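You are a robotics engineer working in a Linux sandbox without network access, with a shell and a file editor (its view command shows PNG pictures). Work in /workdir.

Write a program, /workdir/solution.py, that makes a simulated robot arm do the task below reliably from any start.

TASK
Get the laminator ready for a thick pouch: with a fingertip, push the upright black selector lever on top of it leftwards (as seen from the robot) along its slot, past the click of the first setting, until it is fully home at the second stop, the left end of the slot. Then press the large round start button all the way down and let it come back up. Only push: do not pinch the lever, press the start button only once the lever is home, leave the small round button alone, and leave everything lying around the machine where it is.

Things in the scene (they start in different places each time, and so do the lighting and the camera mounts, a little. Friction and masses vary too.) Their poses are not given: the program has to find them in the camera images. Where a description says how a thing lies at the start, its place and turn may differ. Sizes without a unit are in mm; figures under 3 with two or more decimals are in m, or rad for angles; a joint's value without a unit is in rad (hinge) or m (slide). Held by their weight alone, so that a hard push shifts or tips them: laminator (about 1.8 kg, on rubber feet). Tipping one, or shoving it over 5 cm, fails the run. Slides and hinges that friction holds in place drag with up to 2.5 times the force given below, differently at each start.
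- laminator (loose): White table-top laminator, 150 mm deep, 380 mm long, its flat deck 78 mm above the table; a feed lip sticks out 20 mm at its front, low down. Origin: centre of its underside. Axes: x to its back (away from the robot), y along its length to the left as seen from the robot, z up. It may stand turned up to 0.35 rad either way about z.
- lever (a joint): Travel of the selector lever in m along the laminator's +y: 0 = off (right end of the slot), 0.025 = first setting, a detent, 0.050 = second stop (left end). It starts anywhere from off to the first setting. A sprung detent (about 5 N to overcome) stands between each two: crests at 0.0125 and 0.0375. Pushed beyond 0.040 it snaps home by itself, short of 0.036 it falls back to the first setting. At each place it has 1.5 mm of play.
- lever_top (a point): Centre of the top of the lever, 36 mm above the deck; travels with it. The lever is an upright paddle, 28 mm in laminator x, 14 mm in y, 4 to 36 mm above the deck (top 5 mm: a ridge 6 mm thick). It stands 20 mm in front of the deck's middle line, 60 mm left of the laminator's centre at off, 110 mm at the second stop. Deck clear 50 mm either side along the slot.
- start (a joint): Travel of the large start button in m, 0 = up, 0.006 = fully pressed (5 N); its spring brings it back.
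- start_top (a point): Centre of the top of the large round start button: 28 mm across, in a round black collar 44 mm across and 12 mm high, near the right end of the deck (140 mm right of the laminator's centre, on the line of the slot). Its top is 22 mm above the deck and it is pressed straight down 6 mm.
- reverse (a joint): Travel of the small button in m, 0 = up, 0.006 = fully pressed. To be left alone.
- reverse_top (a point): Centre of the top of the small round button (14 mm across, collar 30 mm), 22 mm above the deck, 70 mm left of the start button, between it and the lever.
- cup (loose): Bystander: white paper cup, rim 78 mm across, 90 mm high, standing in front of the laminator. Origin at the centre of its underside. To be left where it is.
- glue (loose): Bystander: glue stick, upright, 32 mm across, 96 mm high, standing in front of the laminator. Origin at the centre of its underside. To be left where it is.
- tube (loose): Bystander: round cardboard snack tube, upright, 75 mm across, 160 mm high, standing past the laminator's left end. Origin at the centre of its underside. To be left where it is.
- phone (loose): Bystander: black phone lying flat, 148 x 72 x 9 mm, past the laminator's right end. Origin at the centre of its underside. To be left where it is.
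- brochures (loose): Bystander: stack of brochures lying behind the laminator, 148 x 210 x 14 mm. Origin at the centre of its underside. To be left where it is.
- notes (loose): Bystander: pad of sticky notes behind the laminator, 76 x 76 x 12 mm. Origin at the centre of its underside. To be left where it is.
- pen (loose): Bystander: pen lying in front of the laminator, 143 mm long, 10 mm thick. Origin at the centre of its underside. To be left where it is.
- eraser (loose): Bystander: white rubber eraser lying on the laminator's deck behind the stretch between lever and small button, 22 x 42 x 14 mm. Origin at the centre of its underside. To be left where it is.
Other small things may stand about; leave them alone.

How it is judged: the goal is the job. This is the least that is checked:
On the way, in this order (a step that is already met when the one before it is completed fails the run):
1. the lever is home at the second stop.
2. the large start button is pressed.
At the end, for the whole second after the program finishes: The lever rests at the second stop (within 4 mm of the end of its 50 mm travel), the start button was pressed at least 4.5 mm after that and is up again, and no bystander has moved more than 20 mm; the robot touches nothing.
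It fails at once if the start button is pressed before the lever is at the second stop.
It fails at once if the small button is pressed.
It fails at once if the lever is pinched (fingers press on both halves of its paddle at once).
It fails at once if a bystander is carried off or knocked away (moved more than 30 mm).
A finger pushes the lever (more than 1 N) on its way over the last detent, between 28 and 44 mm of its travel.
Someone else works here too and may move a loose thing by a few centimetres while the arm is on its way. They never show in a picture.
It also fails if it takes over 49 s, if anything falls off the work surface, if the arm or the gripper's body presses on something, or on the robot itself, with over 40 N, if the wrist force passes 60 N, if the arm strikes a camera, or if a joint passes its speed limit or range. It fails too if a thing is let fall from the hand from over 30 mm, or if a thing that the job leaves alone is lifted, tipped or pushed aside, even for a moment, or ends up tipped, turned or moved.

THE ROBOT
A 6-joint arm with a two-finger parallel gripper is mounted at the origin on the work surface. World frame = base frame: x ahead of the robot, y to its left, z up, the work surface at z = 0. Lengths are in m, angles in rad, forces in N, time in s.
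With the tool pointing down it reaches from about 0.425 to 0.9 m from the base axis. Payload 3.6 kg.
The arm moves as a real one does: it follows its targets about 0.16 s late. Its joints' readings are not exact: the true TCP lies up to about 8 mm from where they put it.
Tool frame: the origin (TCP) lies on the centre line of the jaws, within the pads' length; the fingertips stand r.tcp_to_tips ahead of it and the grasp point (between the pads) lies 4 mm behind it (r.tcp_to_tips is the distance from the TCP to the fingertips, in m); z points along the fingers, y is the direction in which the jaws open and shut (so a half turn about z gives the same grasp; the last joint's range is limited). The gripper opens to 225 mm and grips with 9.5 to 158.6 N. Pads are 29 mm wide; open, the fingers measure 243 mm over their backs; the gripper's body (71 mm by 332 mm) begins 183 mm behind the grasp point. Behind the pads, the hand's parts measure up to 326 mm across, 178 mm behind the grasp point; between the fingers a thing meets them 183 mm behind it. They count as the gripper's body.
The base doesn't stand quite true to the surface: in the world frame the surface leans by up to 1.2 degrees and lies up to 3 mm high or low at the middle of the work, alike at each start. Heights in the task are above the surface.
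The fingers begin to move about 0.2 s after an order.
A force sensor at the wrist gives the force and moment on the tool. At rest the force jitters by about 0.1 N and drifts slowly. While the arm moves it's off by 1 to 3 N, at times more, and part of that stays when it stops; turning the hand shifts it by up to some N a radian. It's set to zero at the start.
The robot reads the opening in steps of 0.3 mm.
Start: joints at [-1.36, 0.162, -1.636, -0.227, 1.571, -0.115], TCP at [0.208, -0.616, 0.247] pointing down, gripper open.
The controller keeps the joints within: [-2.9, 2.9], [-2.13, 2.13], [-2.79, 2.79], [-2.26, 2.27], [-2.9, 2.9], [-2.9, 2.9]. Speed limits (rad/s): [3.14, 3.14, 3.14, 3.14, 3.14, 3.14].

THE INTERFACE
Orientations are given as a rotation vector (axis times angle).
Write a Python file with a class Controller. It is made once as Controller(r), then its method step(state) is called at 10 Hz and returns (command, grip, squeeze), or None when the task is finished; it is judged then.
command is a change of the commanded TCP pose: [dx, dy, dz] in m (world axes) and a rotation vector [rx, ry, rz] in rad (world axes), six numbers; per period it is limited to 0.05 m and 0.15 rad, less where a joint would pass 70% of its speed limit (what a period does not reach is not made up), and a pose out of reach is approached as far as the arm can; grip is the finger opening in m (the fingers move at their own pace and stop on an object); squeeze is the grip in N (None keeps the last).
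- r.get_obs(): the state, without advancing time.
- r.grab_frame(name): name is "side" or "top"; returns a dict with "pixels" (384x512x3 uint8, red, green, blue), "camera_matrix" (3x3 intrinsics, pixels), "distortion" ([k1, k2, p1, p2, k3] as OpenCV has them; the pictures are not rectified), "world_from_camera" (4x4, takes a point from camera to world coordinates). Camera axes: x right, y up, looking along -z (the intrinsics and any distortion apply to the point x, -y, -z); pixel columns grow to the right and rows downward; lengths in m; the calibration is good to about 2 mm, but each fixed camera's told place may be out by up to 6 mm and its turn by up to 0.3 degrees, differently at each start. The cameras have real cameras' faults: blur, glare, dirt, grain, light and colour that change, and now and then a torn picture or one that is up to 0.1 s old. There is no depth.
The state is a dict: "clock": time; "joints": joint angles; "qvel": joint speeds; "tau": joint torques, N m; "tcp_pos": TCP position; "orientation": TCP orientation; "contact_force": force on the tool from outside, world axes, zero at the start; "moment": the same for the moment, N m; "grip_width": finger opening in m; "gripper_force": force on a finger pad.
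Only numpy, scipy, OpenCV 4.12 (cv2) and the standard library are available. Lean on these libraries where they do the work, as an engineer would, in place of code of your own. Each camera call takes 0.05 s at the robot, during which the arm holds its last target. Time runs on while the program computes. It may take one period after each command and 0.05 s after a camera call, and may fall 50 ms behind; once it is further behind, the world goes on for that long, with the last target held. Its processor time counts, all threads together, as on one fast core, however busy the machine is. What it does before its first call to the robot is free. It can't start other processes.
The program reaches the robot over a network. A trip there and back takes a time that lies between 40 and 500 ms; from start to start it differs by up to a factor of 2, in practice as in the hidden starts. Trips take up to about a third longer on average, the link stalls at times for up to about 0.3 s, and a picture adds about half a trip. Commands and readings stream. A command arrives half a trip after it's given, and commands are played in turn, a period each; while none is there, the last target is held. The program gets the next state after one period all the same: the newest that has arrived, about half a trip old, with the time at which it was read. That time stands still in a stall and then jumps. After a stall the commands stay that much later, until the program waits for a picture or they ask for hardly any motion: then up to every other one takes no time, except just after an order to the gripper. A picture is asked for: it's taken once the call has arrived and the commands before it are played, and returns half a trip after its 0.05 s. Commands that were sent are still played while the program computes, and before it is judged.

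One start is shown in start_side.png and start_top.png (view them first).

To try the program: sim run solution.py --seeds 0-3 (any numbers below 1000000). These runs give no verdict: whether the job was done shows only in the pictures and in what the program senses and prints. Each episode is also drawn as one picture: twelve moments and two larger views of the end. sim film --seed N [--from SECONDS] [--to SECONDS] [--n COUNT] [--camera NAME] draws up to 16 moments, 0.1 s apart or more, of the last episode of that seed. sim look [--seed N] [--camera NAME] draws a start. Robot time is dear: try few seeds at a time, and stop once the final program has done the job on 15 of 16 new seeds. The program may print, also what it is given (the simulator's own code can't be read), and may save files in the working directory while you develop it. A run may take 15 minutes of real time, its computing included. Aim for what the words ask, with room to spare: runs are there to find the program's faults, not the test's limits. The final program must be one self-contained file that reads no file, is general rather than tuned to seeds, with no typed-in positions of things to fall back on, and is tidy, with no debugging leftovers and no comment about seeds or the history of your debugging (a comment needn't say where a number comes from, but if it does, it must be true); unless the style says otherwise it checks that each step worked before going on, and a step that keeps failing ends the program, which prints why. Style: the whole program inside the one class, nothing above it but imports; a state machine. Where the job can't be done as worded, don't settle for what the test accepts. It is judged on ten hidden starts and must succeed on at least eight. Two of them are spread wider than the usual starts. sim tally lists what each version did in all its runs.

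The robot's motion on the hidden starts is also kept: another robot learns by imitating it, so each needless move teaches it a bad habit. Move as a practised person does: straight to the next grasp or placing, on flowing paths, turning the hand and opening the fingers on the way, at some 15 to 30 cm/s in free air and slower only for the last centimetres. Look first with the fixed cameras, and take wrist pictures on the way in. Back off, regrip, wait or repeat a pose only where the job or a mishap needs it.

View /workdir/start_side.png

View /workdir/start_top.png

```bash
cd /workdir; ls -la; sim --help; sim run --help; sim look --help; python -c "import sys,scipy,cv2,numpy;print(sys.version,scipy.__version__,cv2.__version__,numpy.__version__)"; nproc
```

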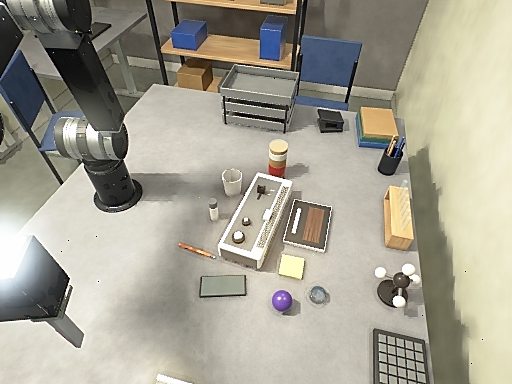

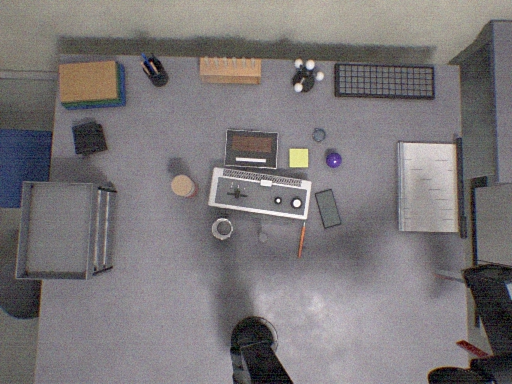

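```text
total 668
drwxr-xr-x  3 agent agent   4096 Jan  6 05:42 .
drwxr-xr-x 23 root  root    4096 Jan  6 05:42 ..
drwxr-xr-x  2 agent agent   4096 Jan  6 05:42 pics
-rw-r--r--  1 agent agent 285983 Jan  1  1970 start_side.png
-rw-r--r--  1 agent agent 381346 Jan  1  1970 start_top.png
usage: sim [-h] {run,look,film,tally} ...

positional arguments:
  {run,look,film,tally}

options:
  -h, --help            show this help message and exit
usage: sim run [-h] [--seeds SEEDS] [--film] program

positional arguments:
  program

options:
  -h, --help     show this help message and exit
  --seeds SEEDS
  --film
usage: sim look [-h] [--seed SEED] [--camera CAMERA]

options:
  -h, --help       show this help message and exit
  --seed SEED
  --camera CAMERA
3.13.15 (main, Aug  5 2026, 12:25:43) [GCC 15.3.0] 1.16.1 4.12.0 2.3.5
4
```

```bash
cd /workdir; sim tally; sim film --help; for s in 1 2; do sim look --seed $s; done; sim look --seed 3 --camera top; ls -la pics; python -c "
import cv2
a=cv2.imread('start_top.png');b=cv2.imread('start_side.png')
import numpy as np
A=cv2.resize(a[120:270,170:370],None,fx=5,fy=5,interpolation=cv2.INTER_CUBIC);B=cv2.resize(b[140:290,160:360],None,fx=5,fy=5,interpolation=cv2.INTER_CUBIC)
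cv2.imwrite('/tmp/z.png',np.vstack([A,B]))"
```

View /tmp/z.png

```text
no runs yet
usage: sim film [-h] [--seed SEED] [--from START] [--to STOP] [--n N]
                [--camera CAMERA]

options:
  -h, --help       show this help message and exit
  --seed SEED
  --from START
  --to STOP
  --n N
  --camera CAMERA
picture: /workdir/pics/look_1.png
picture: /workdir/pics/look_2.png
picture: /workdir/pics/look_3.png
total 832
drwxr-xr-x 2 agent agent   4096 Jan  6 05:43 .
drwxr-xr-x 3 agent agent   4096 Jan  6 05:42 ..
-rw-r--r-- 1 agent agent 294352 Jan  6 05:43 look_1.png
-rw-r--r-- 1 agent agent 292074 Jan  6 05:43 look_2.png
-rw-r--r-- 1 agent agent 250406 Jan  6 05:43 look_3.png
```

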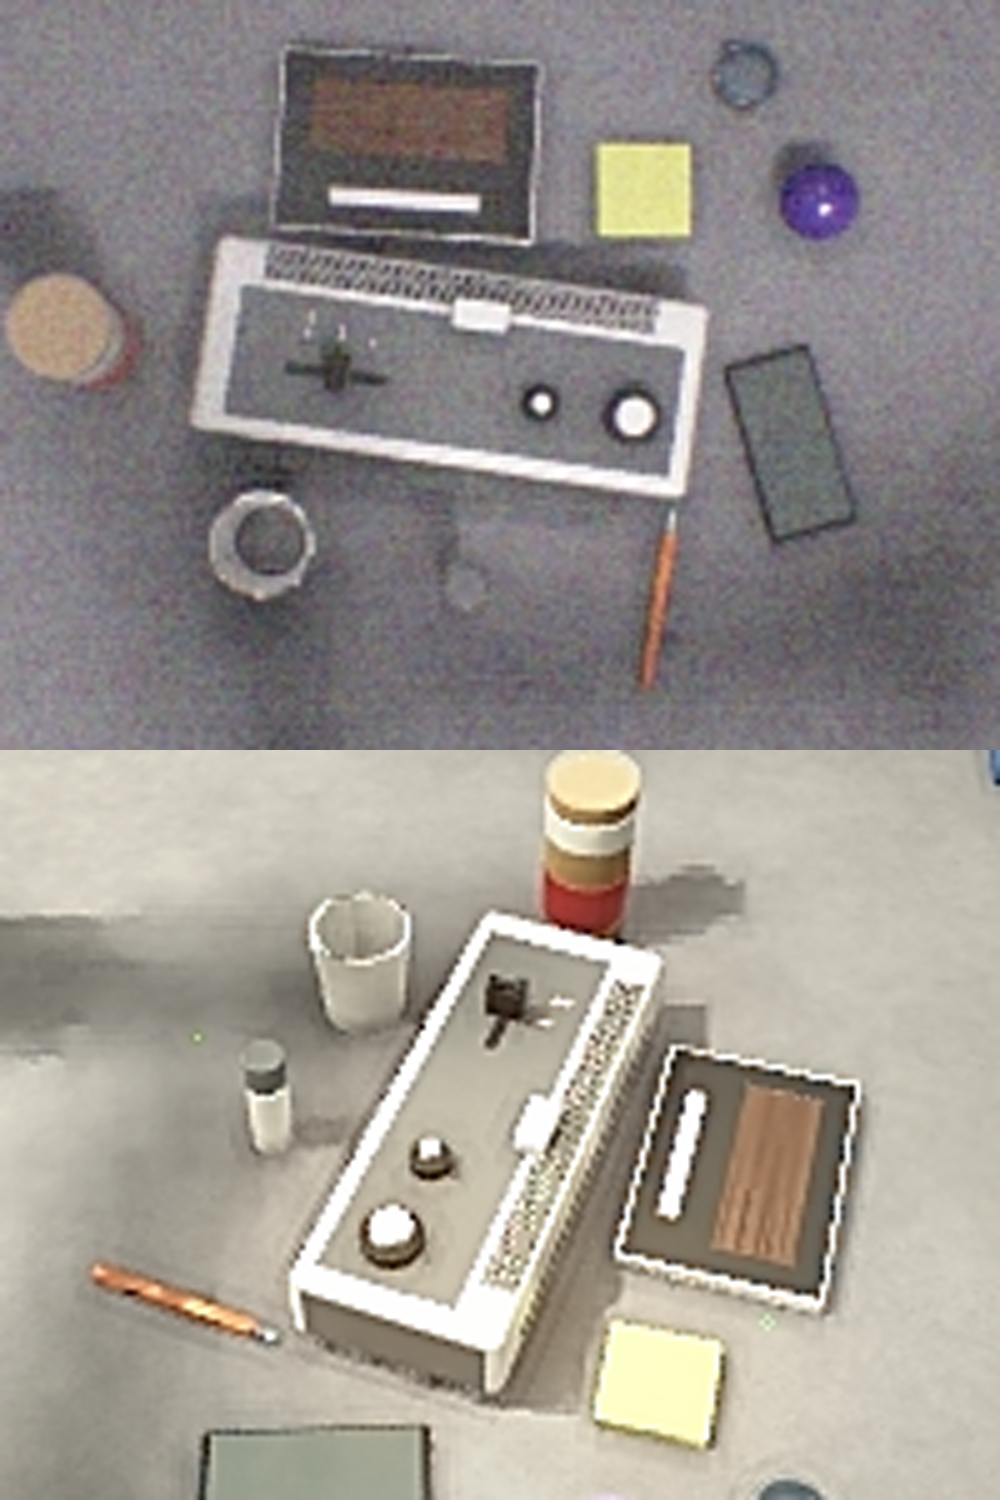

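```bash
cd /workdir; for s in 1 2 3 4 5 6 7 8 9 10 11 12; do for c in top side; do sim look --seed $s --camera $c >/dev/null; cp pics/look_$s.png /tmp/l_${s}_$c.png; done; done; python -c "
import cv2,numpy as np
print(cv2.imread('/tmp/l_1_top.png').shape)
for c in ['top','side']:
  im=[cv2.imread(f'/tmp/l_{s}_{c}.png') for s in range(1,13)]
  cv2.imwrite(f'/tmp/m_{c}.png',np.vstack([np.hstack(im[i:i+3]) for i in range(0,12,3)]))"
```

View /tmp/m_top.png

View /tmp/m_side.png

```text
(384, 512, 3)
```

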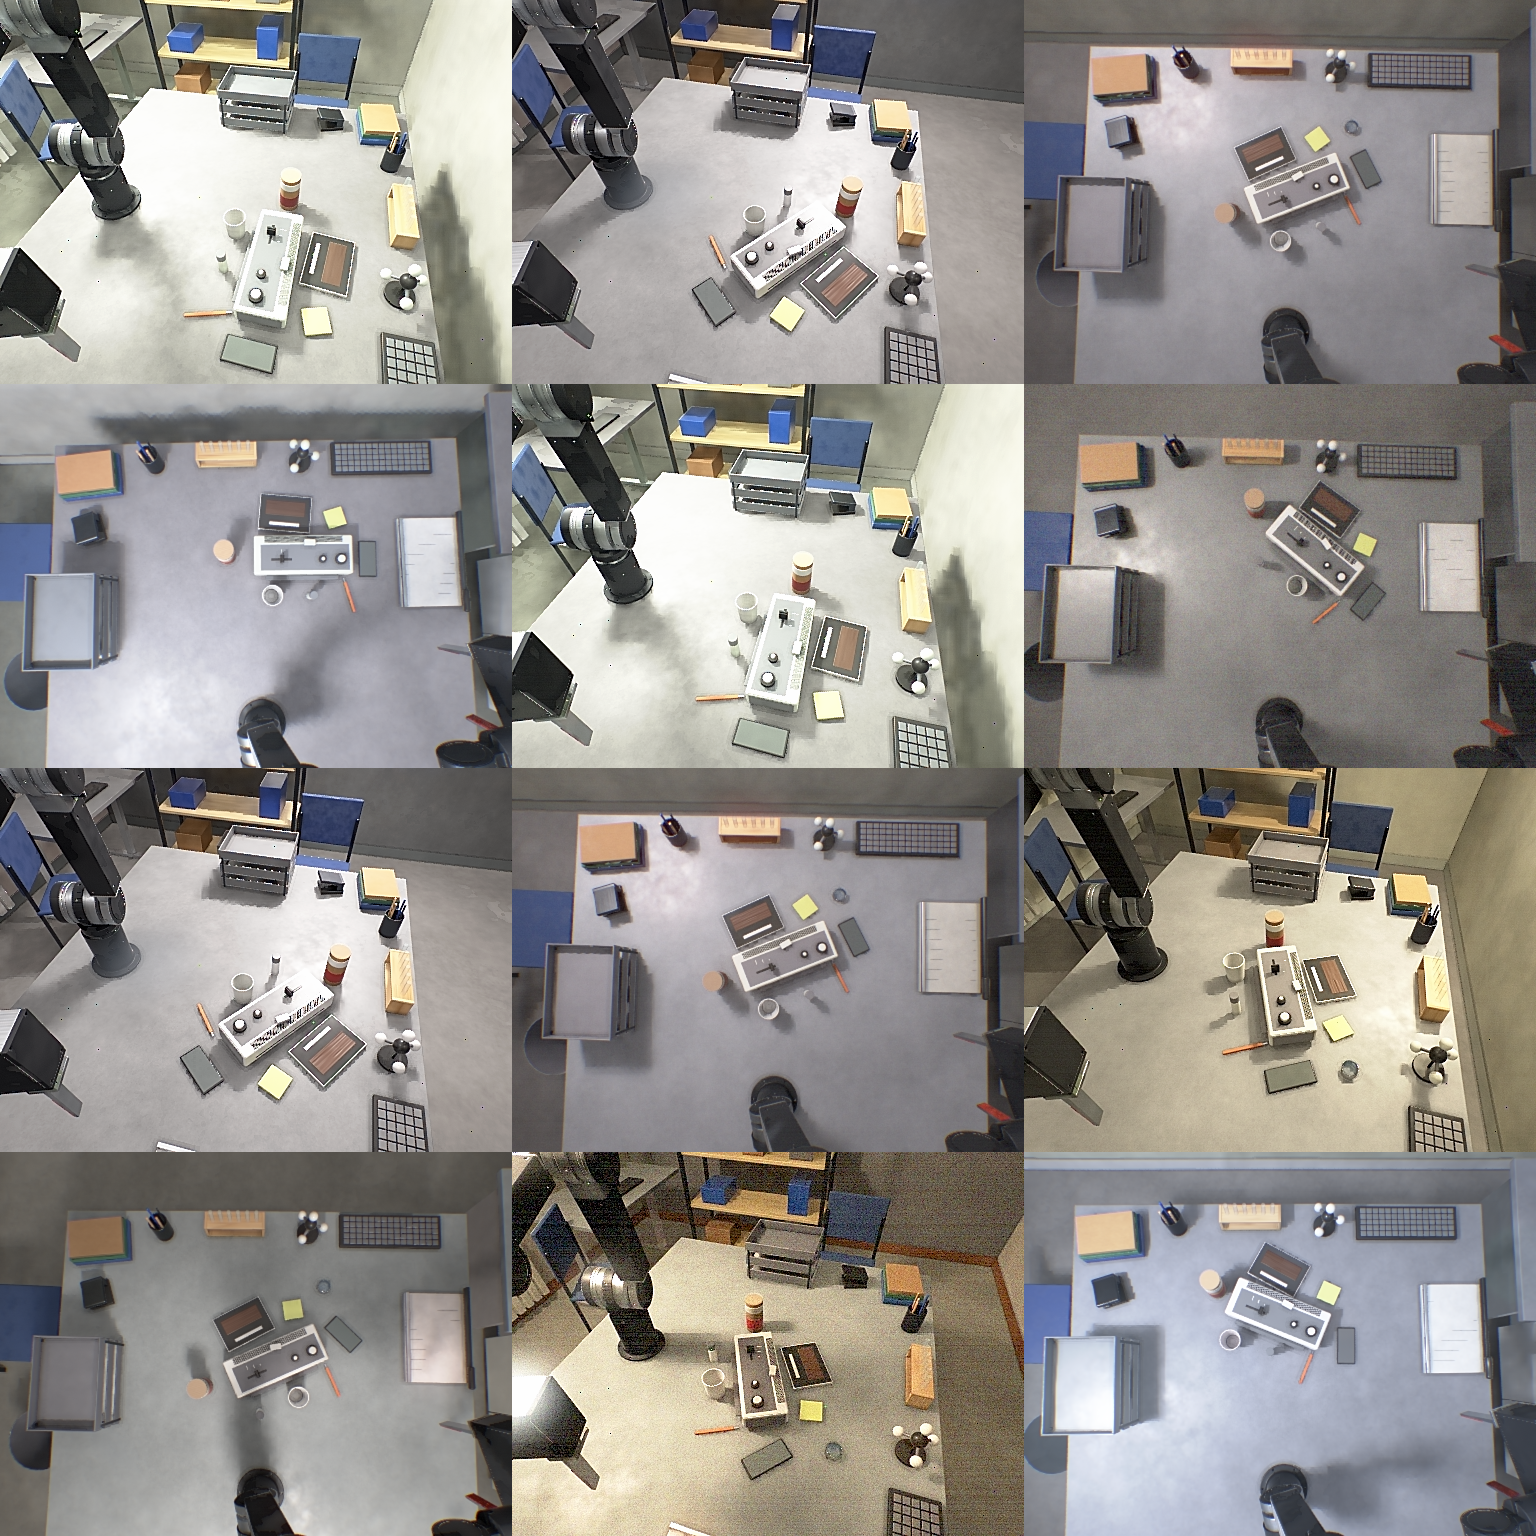

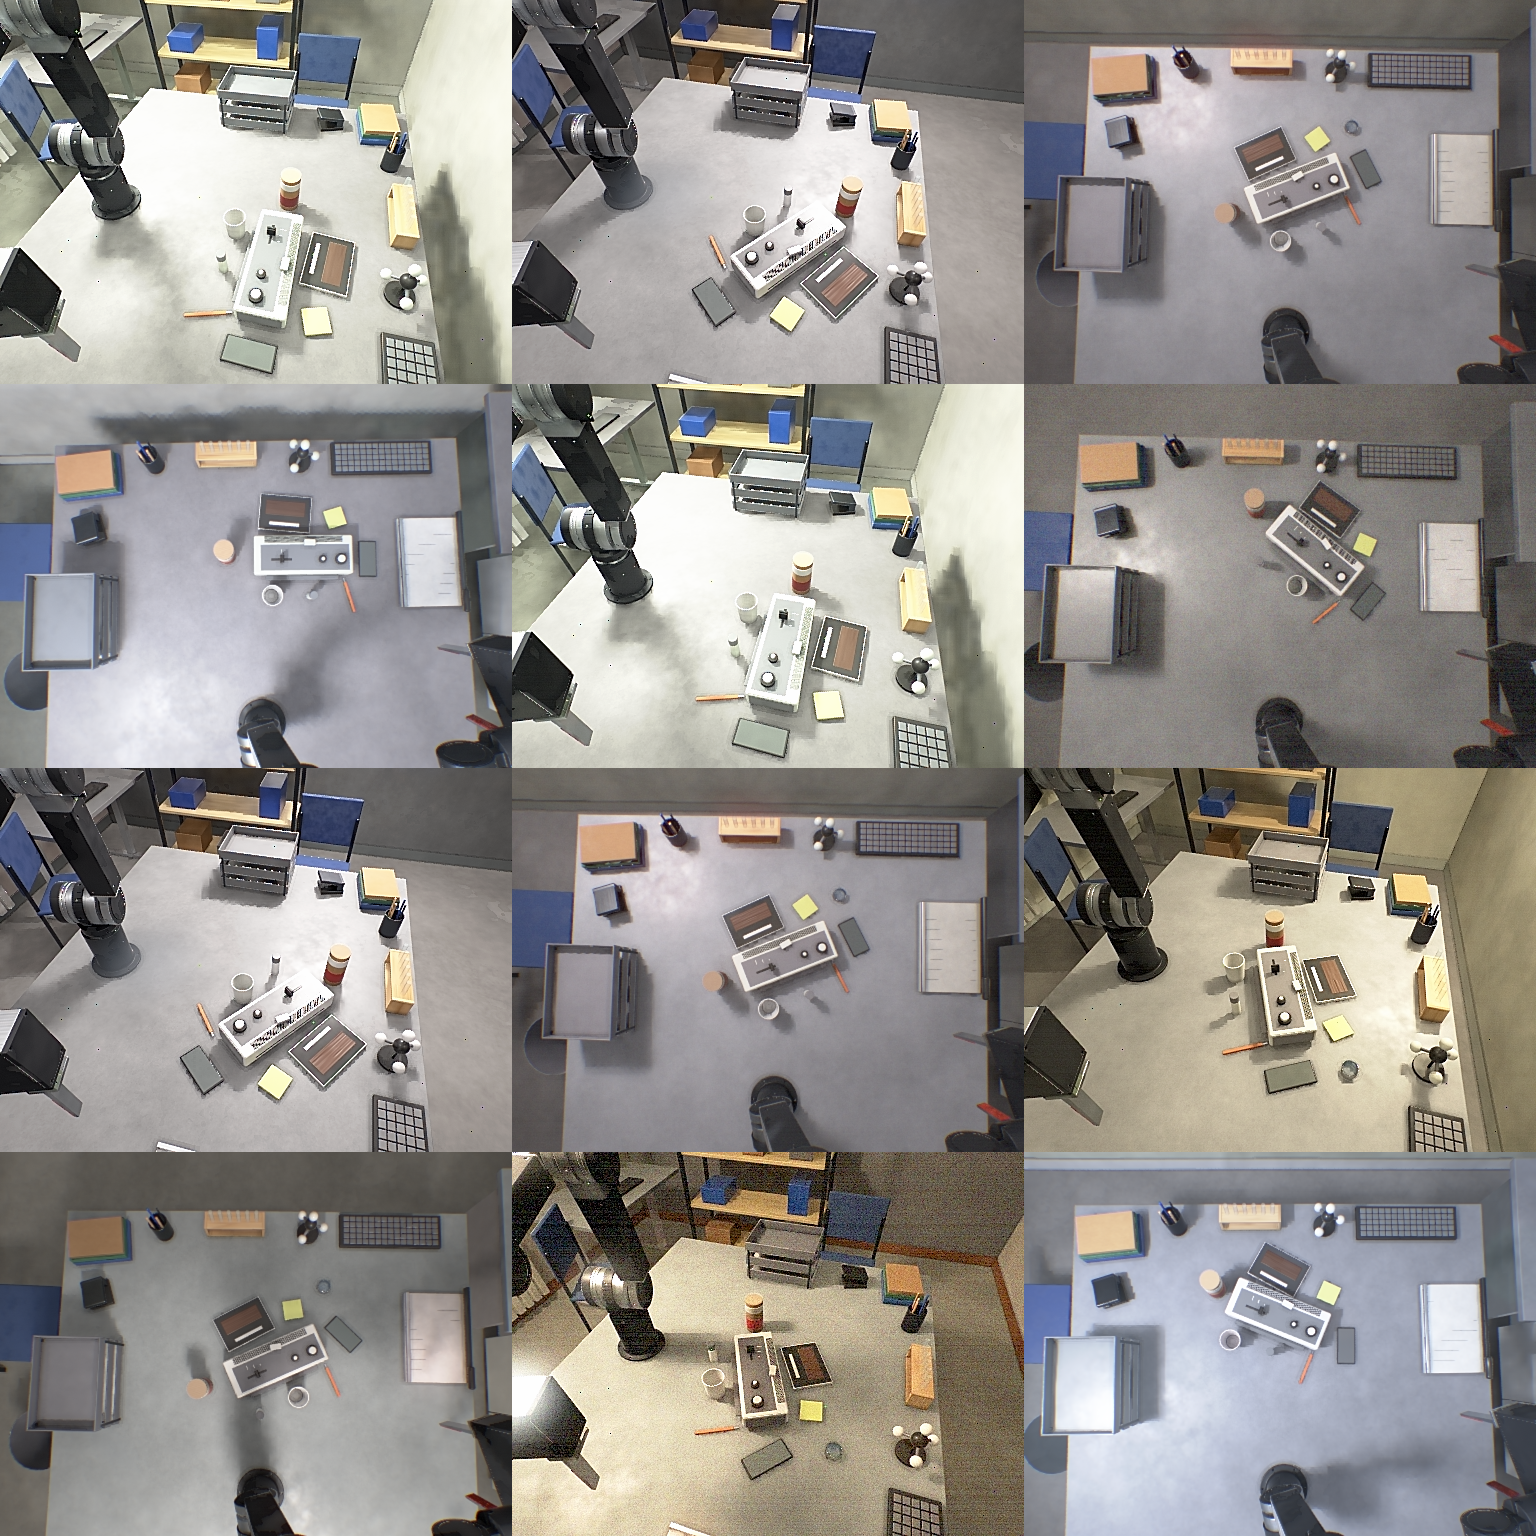

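```bash
cd /workdir; ls pics; mkdir -p dev data; cat > dev/probe.py <<'E'
import numpy as np, pickle, time, os
class Controller:
    def __init__(s,r):
        s.r=r; s.n=0
    def step(s,st):
        r=s.r
        out=[]
        for i in range(2):
            for c in ['top','side']:
                t=r.get_obs()['clock']; f=r.grab_frame(c); print(c,t,r.get_obs()['clock']); out.append((c,f))
        np.set_printoptions(precision=4,suppress=True)
        print(st, r.tcp_to_tips, [a for a in dir(r) if not a.startswith('_')])
        for c,f in out[:2]: print(c,{k:v for k,v in f.items() if k!='pixels'})
        pickle.dump(out,open('/workdir/data/probe_%d.pkl'%len(os.listdir('/workdir/data')),'wb'))
        return None
E
sim run dev/probe.py --seeds 1-2; ls data
```

```text
look_1.png
look_10.png
look_11.png
look_12.png
look_13.png
look_14.png
look_15.png
look_16.png
look_17.png
look_18.png
look_19.png
look_2.png
look_20.png
look_21.png
look_22.png
look_23.png
look_24.png
look_25.png
look_26.png
look_27.png
look_3.png
look_4.png
look_5.png
look_6.png
look_7.png
look_8.png
look_9.png
seed 1: ran (1.77 s)
  peaks (forces smoothed over 0.04 s; joint_speed as a share of its limit): {'wrist_N': 0.29, 'joint_speed': 0.0}
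  printed:
    top 0.0 0.1
    side 0.1 0.2083
    top 0.2083 0.3333
    side 0.3333 0.4417
    {'clock': 0.0, 'joints': array([-1.3603,  0.1618, -1.6363, -0.2264,  1.5708, -0.1153]), 'qvel': array([-0.0002,  0.0005, -0.0019,  0.0004,  0.0021,  0.0018]), 'tau': array([ -0.0192, -60.1684,  40.7743, -11.1059,   0.0088,   0.0543]), 'tcp_pos': array([ 0.208 , -0.6155,  0.246 ]), 'orientation': array([-2.5518,  1.8314,  0.0011]), 'contact_force': array([0., 0., 0.]), 'moment': array([0.0121, 0.0081, 0.0046]), 'gripper_force': 0.0, 'grip_width': 0.22479600000000002} 0.008 ['Unreachable', 'get_obs', 'grab_frame', 'tcp_to_tips']
    top {'camera_matrix': array([[312.088,   0.   , 254.596],
           [  0.   , 311.704, 193.084],
           [  0.   ,   0.   ,   1.   ]]), 'distortion': array([-0.0535,  0.0622,  0.    ,  0.0009, -0.0204]), 'world_from_camera': array([[-0.0202,  0.9967, -0.0782,  0.4688],
           [-0.9998, -0.0198,  0.0054,  0.0315],
           [ 0.0039,  0.0783,  0.9969,  1.2492],
           [ 0.    ,  0.    ,  0.    ,  1.    ]])}
    side {'camera_matrix': array([[324.48,   0.  , 257.34],
           [  0.  , 324.48, 202.62],
           [  0.  ,   0.  ,   1.  ]]), 'distortion': array([0.028, 0.   , 0.   , 0.   , 0.   ]), 'world_from_camera': array([[ 0.9771, -0.1486,  0.1521,  0.7373],
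           [ 0.212 ,  0.7364, -0.6424, -0.7117],
           [-0.0166,  0.66  ,  0.7511,  0.9489],
           [ 0.    ,  0.    ,  0.    ,  1.    ]])}
seed 2: ran (1.9 s)
  peaks (forces smoothed over 0.04 s; joint_speed as a share of its limit): {'wrist_N': 0.29, 'joint_speed': 0.0}
  printed:
    top 0.0 0.2083
    side 0.2083 0.325
    top 0.325 0.4583
    side 0.4583 0.575
    {'clock': 0.0, 'joints': array([-1.3603,  0.1619, -1.6363, -0.2264,  1.5708, -0.1153]), 'qvel': array([-0.0005, -0.0006,  0.0009,  0.0011,  0.0012, -0.0012]), 'tau': array([ -0.0316, -60.2196,  40.7433, -11.1157,  -0.0502,  -0.0417]), 'tcp_pos': array([ 0.208 , -0.6155,  0.246 ]), 'orientation': array([-2.5518,  1.8314,  0.0011]), 'contact_force': array([0., 0., 0.]), 'moment': array([-0.0002,  0.0018,  0.0013]), 'gripper_force': 0.0, 'grip_width': 0.22479600000000002} 0.008 ['Unreachable', 'get_obs', 'grab_frame', 'tcp_to_tips']
    top {'camera_matrix': array([[312.088,   0.   , 254.596],
           [  0.   , 311.704, 193.084],
           [  0.   ,   0.   ,   1.   ]]), 'distortion': array([-0.0535,  0.0622,  0.    ,  0.0009, -0.0204]), 'world_from_camera': array([[ 0.0145,  0.9972, -0.0737,  0.4802],
           [-0.9994,  0.0168,  0.0307,  0.0485],
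           [ 0.0319,  0.0732,  0.9968,  1.2545],
           [ 0.    ,  0.    ,  0.    ,  1.    ]])}
    side {'camera_matrix': array([[324.48,   0.  , 257.34],
           [  0.  , 324.48, 202.62],
           [  0.  ,   0.  ,   1.  ]]), 'distortion': array([0.028, 0.   , 0.   , 0.   , 0.   ]), 'world_from_camera': array([[ 0.9731, -0.1858,  0.1365,  0.7335],
           [ 0.2301,  0.7475, -0.6231, -0.7076],
           [ 0.0137,  0.6377,  0.7702,  0.9707],
           [ 0.    ,  0.    ,  0.    ,  1.    ]])}
2 run
probe_0.pkl
probe_1.pkl
```

```bash
cd /workdir; cat > dev/rect.py <<'E'
import numpy as np, cv2, pickle
def proj(f,P):
    T=np.linalg.inv(f['world_from_camera']); c=(P.reshape(-1,3)@T[:3,:3].T+T[:3,3])*[1,-1,-1]
    return cv2.projectPoints(c,np.zeros(3),np.zeros(3),f['camera_matrix'],np.array(f['distortion'],float))[0].reshape(P.shape[:-1]+(2,))
def rect(f,c,yaw,z,hx,hy,res):
    X,Y=np.meshgrid(np.arange(hx,-hx,-res),np.arange(hy,-hy,-res),indexing='ij')
    P=np.stack([c[0]+np.cos(yaw)*X-np.sin(yaw)*Y,c[1]+np.sin(yaw)*X+np.cos(yaw)*Y,X*0+z],-1)
    uv=proj(f,P).astype(np.float32)
    return cv2.remap(f['pixels'],uv[...,0],uv[...,1],cv2.INTER_CUBIC)[...,::-1]
if __name__=='__main__':
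    rows=[]
    for i in range(2):
        d=pickle.load(open(f'data/probe_{i}.pkl','rb'))
        rows.append(np.hstack([rect(f,(0.6,0),0,0.078,0.25,0.35,0.001) for c,f in d[:2]]))
    cv2.imwrite('/tmp/z.png',np.vstack(rows))
E
python dev/rect.py
```

View /tmp/z.png

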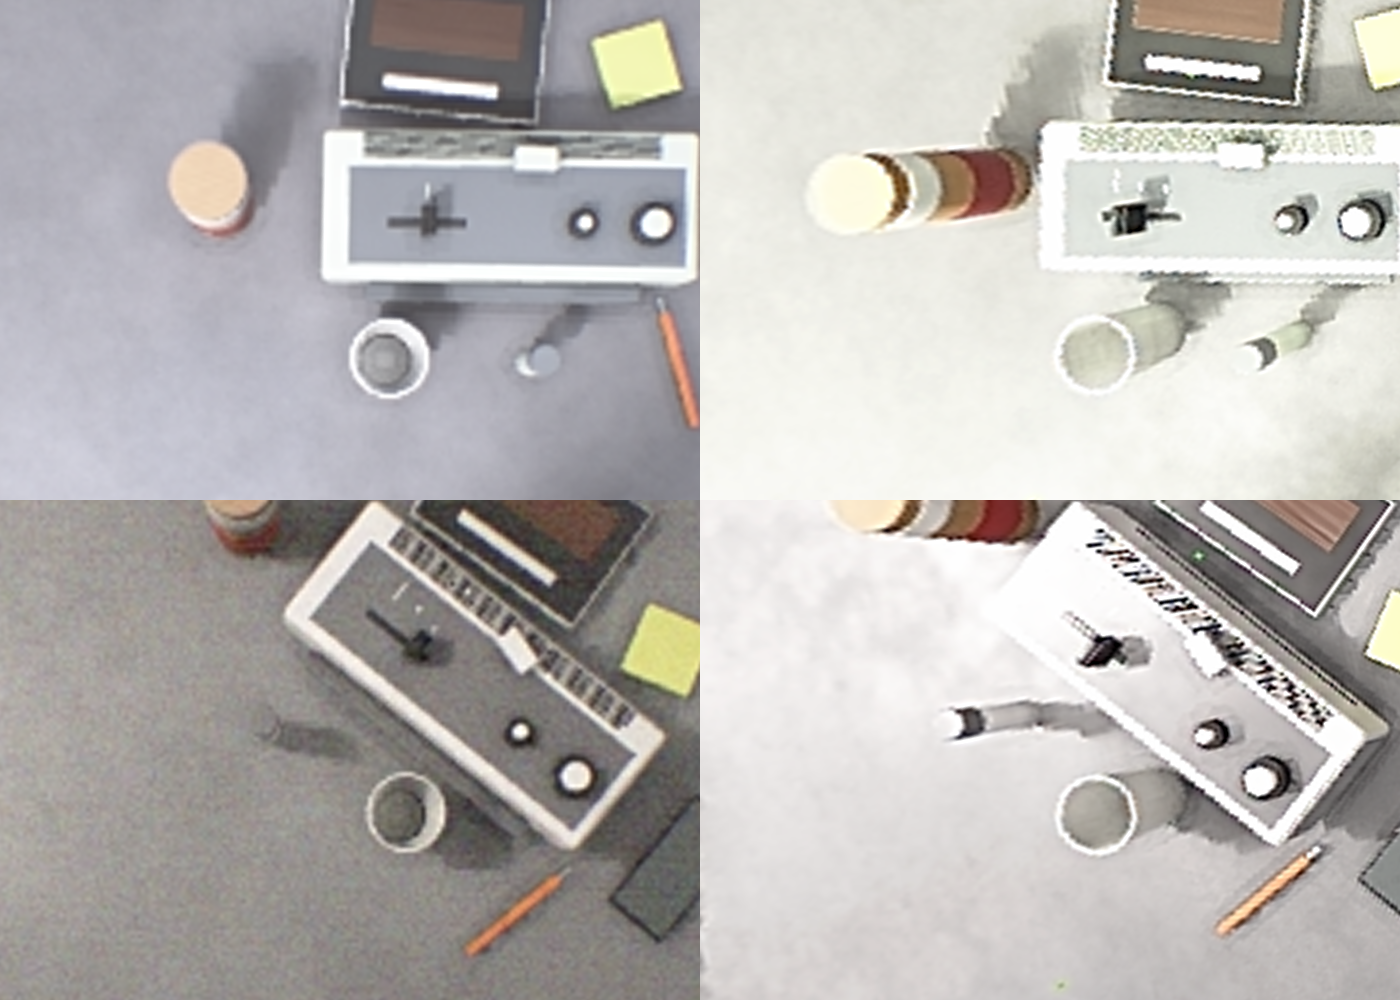

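```bash
cd /workdir; cat > dev/v0.py <<'E'
import numpy as np, cv2, pickle, time, os
from scipy.spatial.transform import Rotation as Ro
def proj(f,P):
    T=np.linalg.inv(f['world_from_camera']); c=(P.reshape(-1,3)@T[:3,:3].T+T[:3,3])*[1,-1,-1]
    return cv2.projectPoints(c,np.zeros(3),np.zeros(3),f['camera_matrix'],np.array(f['distortion'],float))[0].reshape(P.shape[:-1]+(2,))
def grid(hx,hy,res):
    return np.meshgrid(np.arange(hx,-hx-1e-9,-res),np.arange(hy,-hy-1e-9,-res),indexing='ij')
def rect(f,p,hx,hy,res,z=0.078):
    X,Y=grid(hx,hy,res); yaw=p[2]
    P=np.stack([p[0]+np.cos(yaw)*X-np.sin(yaw)*Y,p[1]+np.sin(yaw)*X+np.cos(yaw)*Y,X*0+z],-1)
    uv=proj(f,P).astype(np.float32)
    return cv2.remap(cv2.cvtColor(f['pixels'],cv2.COLOR_RGB2GRAY).astype(np.float32),uv[...,0],uv[...,1],cv2.INTER_LINEAR)
def templ(res):
    X,Y=grid(.072,.188,.001); t=np.ones(X.shape,np.float32)
    t[(X<.035)&(X>-.061)&(Y<.162)&(Y>-.175)]=.5
    t[(X<.068)&(X>.044)&(abs(Y)<.148)]=.55
    t[(abs(X+.02)<.004)&(abs(Y-.085)<.04)]=.2
    for y,a,b in((-.14,.022,.014),(-.07,.015,.007)):
        d=np.hypot(X+.02,Y-y); t[d<a]=.15; t[d<b]=1
    k=int(res*1000+.5); return cv2.GaussianBlur(t,(0,0),2.5)[::k,::k].copy()
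def locate(f):
    im=rect(f,(.62,0,0),.46,.46,.004); t=templ(.004); best=(-1,)
    for yaw in np.arange(-1,1.01,.05):
        M=cv2.getRotationMatrix2D((115,115),-np.degrees(yaw),1)
        s=cv2.matchTemplate(cv2.warpAffine(im,M,im.shape),t,cv2.TM_CCOEFF_NORMED); _,v,_,l=cv2.minMaxLoc(s)
        if v>best[0]: best=(v,yaw,l)
    v,yaw,l=best; dx=(115-l[1]-18)*.004; dy=(115-l[0]-47)*.004
    p=np.array([.62+np.cos(yaw)*dx-np.sin(yaw)*dy,np.sin(yaw)*dx+np.cos(yaw)*dy,yaw])
    t=templ(.002); im=rect(f,p,.092,.208,.002); W=np.float32([[1,0,10],[0,1,10]])
    cc,W=cv2.findTransformECC(t,im,W,cv2.MOTION_EUCLIDEAN,(3,30,1e-4),None,1)
    c=W@[94,36,1]; dx=(46-c[1])*.002; dy=(104-c[0])*.002
    p=p+[np.cos(yaw)*dx-np.sin(yaw)*dy,np.sin(yaw)*dx+np.cos(yaw)*dy,-np.arctan2(W[1,0],W[0,0])]
    return p,v,cc
class Controller:
    def __init__(s,r):
        s.r=r; s.g=None; s.log=[]; s.fr=[]
    def step(s,st):
        s.st=st
        if s.g is None: s.g=s.run()
        s.log.append((st,getattr(s,'p',st['tcp_pos']).copy()))
        c=next(s.g,None)
        if c is None: pickle.dump((s.log,s.fr),open('/workdir/data/v0_%d.pkl'%len(os.listdir('/workdir/data')),'wb'))
        return c
    def snap(s,tag):
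        for c in('top','side'): s.fr.append((tag,c,s.r.grab_frame(c),s.r.get_obs()))
    def go(s,p,T,yaw=None):
        p0=s.p.copy(); R0=s.R; n=int(T*10)
        rv=np.zeros(3) if yaw is None else ((Ro.from_euler('z',yaw)*Ro.from_euler('y',np.pi))*R0.inv()).as_rotvec()
        u0=0
        for i in range(1,n+1):
            u=i/n; u=u*u*(3-2*u); q=p0+(p-p0)*u; d=q-s.p; s.p=q
            yield np.r_[d,rv*(u-u0)],0.0,40; u0=u
        s.R=Ro.from_rotvec(rv)*R0
    def hold(s,n):
        for i in range(n): yield np.zeros(6),0.0,40
    def run(s):
        s.p=s.st['tcp_pos'].copy(); s.R=Ro.from_rotvec(s.st['orientation'])
        s.snap('start'); P,v,cc=locate(s.fr[0][2]); print(P,v,cc)
        def W(x,y,z): return np.array([P[0]+np.cos(P[2])*x-np.sin(P[2])*y,P[1]+np.sin(P[2])*x+np.cos(P[2])*y,z+.078+.008])
        ey=W(0,1,0)-W(0,0,0)
        yield from s.go(W(-.02,.015,.1),4,P[2]+np.pi); yield from s.hold(4); s.snap('hovY')
        yield from s.go(W(-.02,.015,.1),2,P[2]+np.pi/2); yield from s.hold(4); s.snap('hovX')
        yield from s.go(W(-.02,.015,.018),1.2); yield from s.hold(4); s.snap('lowX')
        f0=s.st['contact_force'].copy()
        for i in range(70):
            if (f0-s.st['contact_force'])@ey>9: break
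            s.p=s.p+ey*.0015; yield np.r_[ey*.0015,0,0,0],0.,40
        yield from s.hold(4); s.snap('pushed')
        yield from s.go(s.p-ey*.015,.5)
        yield from s.go(W(-.02,-.14,.06)*[0,0,1]+s.p*[1,1,0],.7)
        yield from s.go(W(-.02,-.14,.05),1.5); yield from s.hold(4); s.snap('btn')
        f0=s.st['contact_force'].copy()
        for i in range(50):
            if (s.st['contact_force']-f0)[2]>9: break
            s.p=s.p-[0,0,.0012]; yield np.r_[0,0,-.0012,0,0,0],0.,40
        yield from s.hold(3); s.snap('pressed')
        yield from s.go(s.p+[0,0,.05],.8); yield from s.hold(3)
E
python - <<'E'
import sys; sys.path.insert(0,'dev')
from v0 import *
rows=[]
for i in range(2):
    d=pickle.load(open(f'data/probe_{i}.pkl','rb'))
    for k in(0,2):
        t=time.time(); p,v,cc=locate(d[k][1]); print(p,v,cc,time.time()-t)
    rows.append(rect(d[0][1],p,.1,.21,.0005))
rows.append(cv2.resize(cv2.copyMakeBorder(templ(.001)*255,28,28,22,22,0),rows[0].shape[::-1]))
cv2.imwrite('/tmp/z.png',np.vstack(rows))
E
```

View /tmp/z.png

```text
[ 0.64665063 -0.16138132 -0.00575763] 0.7595712542533875 0.8209559627580482 0.06965112686157227
[ 0.64664442 -0.16137661 -0.00573893] 0.7593193054199219 0.820892314774049 0.05361294746398926
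[ 0.67709951 -0.12574784 -0.67599439] 0.81121826171875 0.869204003362619 0.05118989944458008
[ 0.67710372 -0.12573835 -0.6760636 ] 0.8109307289123535 0.8692618400790537 0.046651363372802734
[ WARN:0@0.756] global loadsave.cpp:1063 imwrite_ Unsupported depth image for selected encoder is fallbacked to CV_8U.
```

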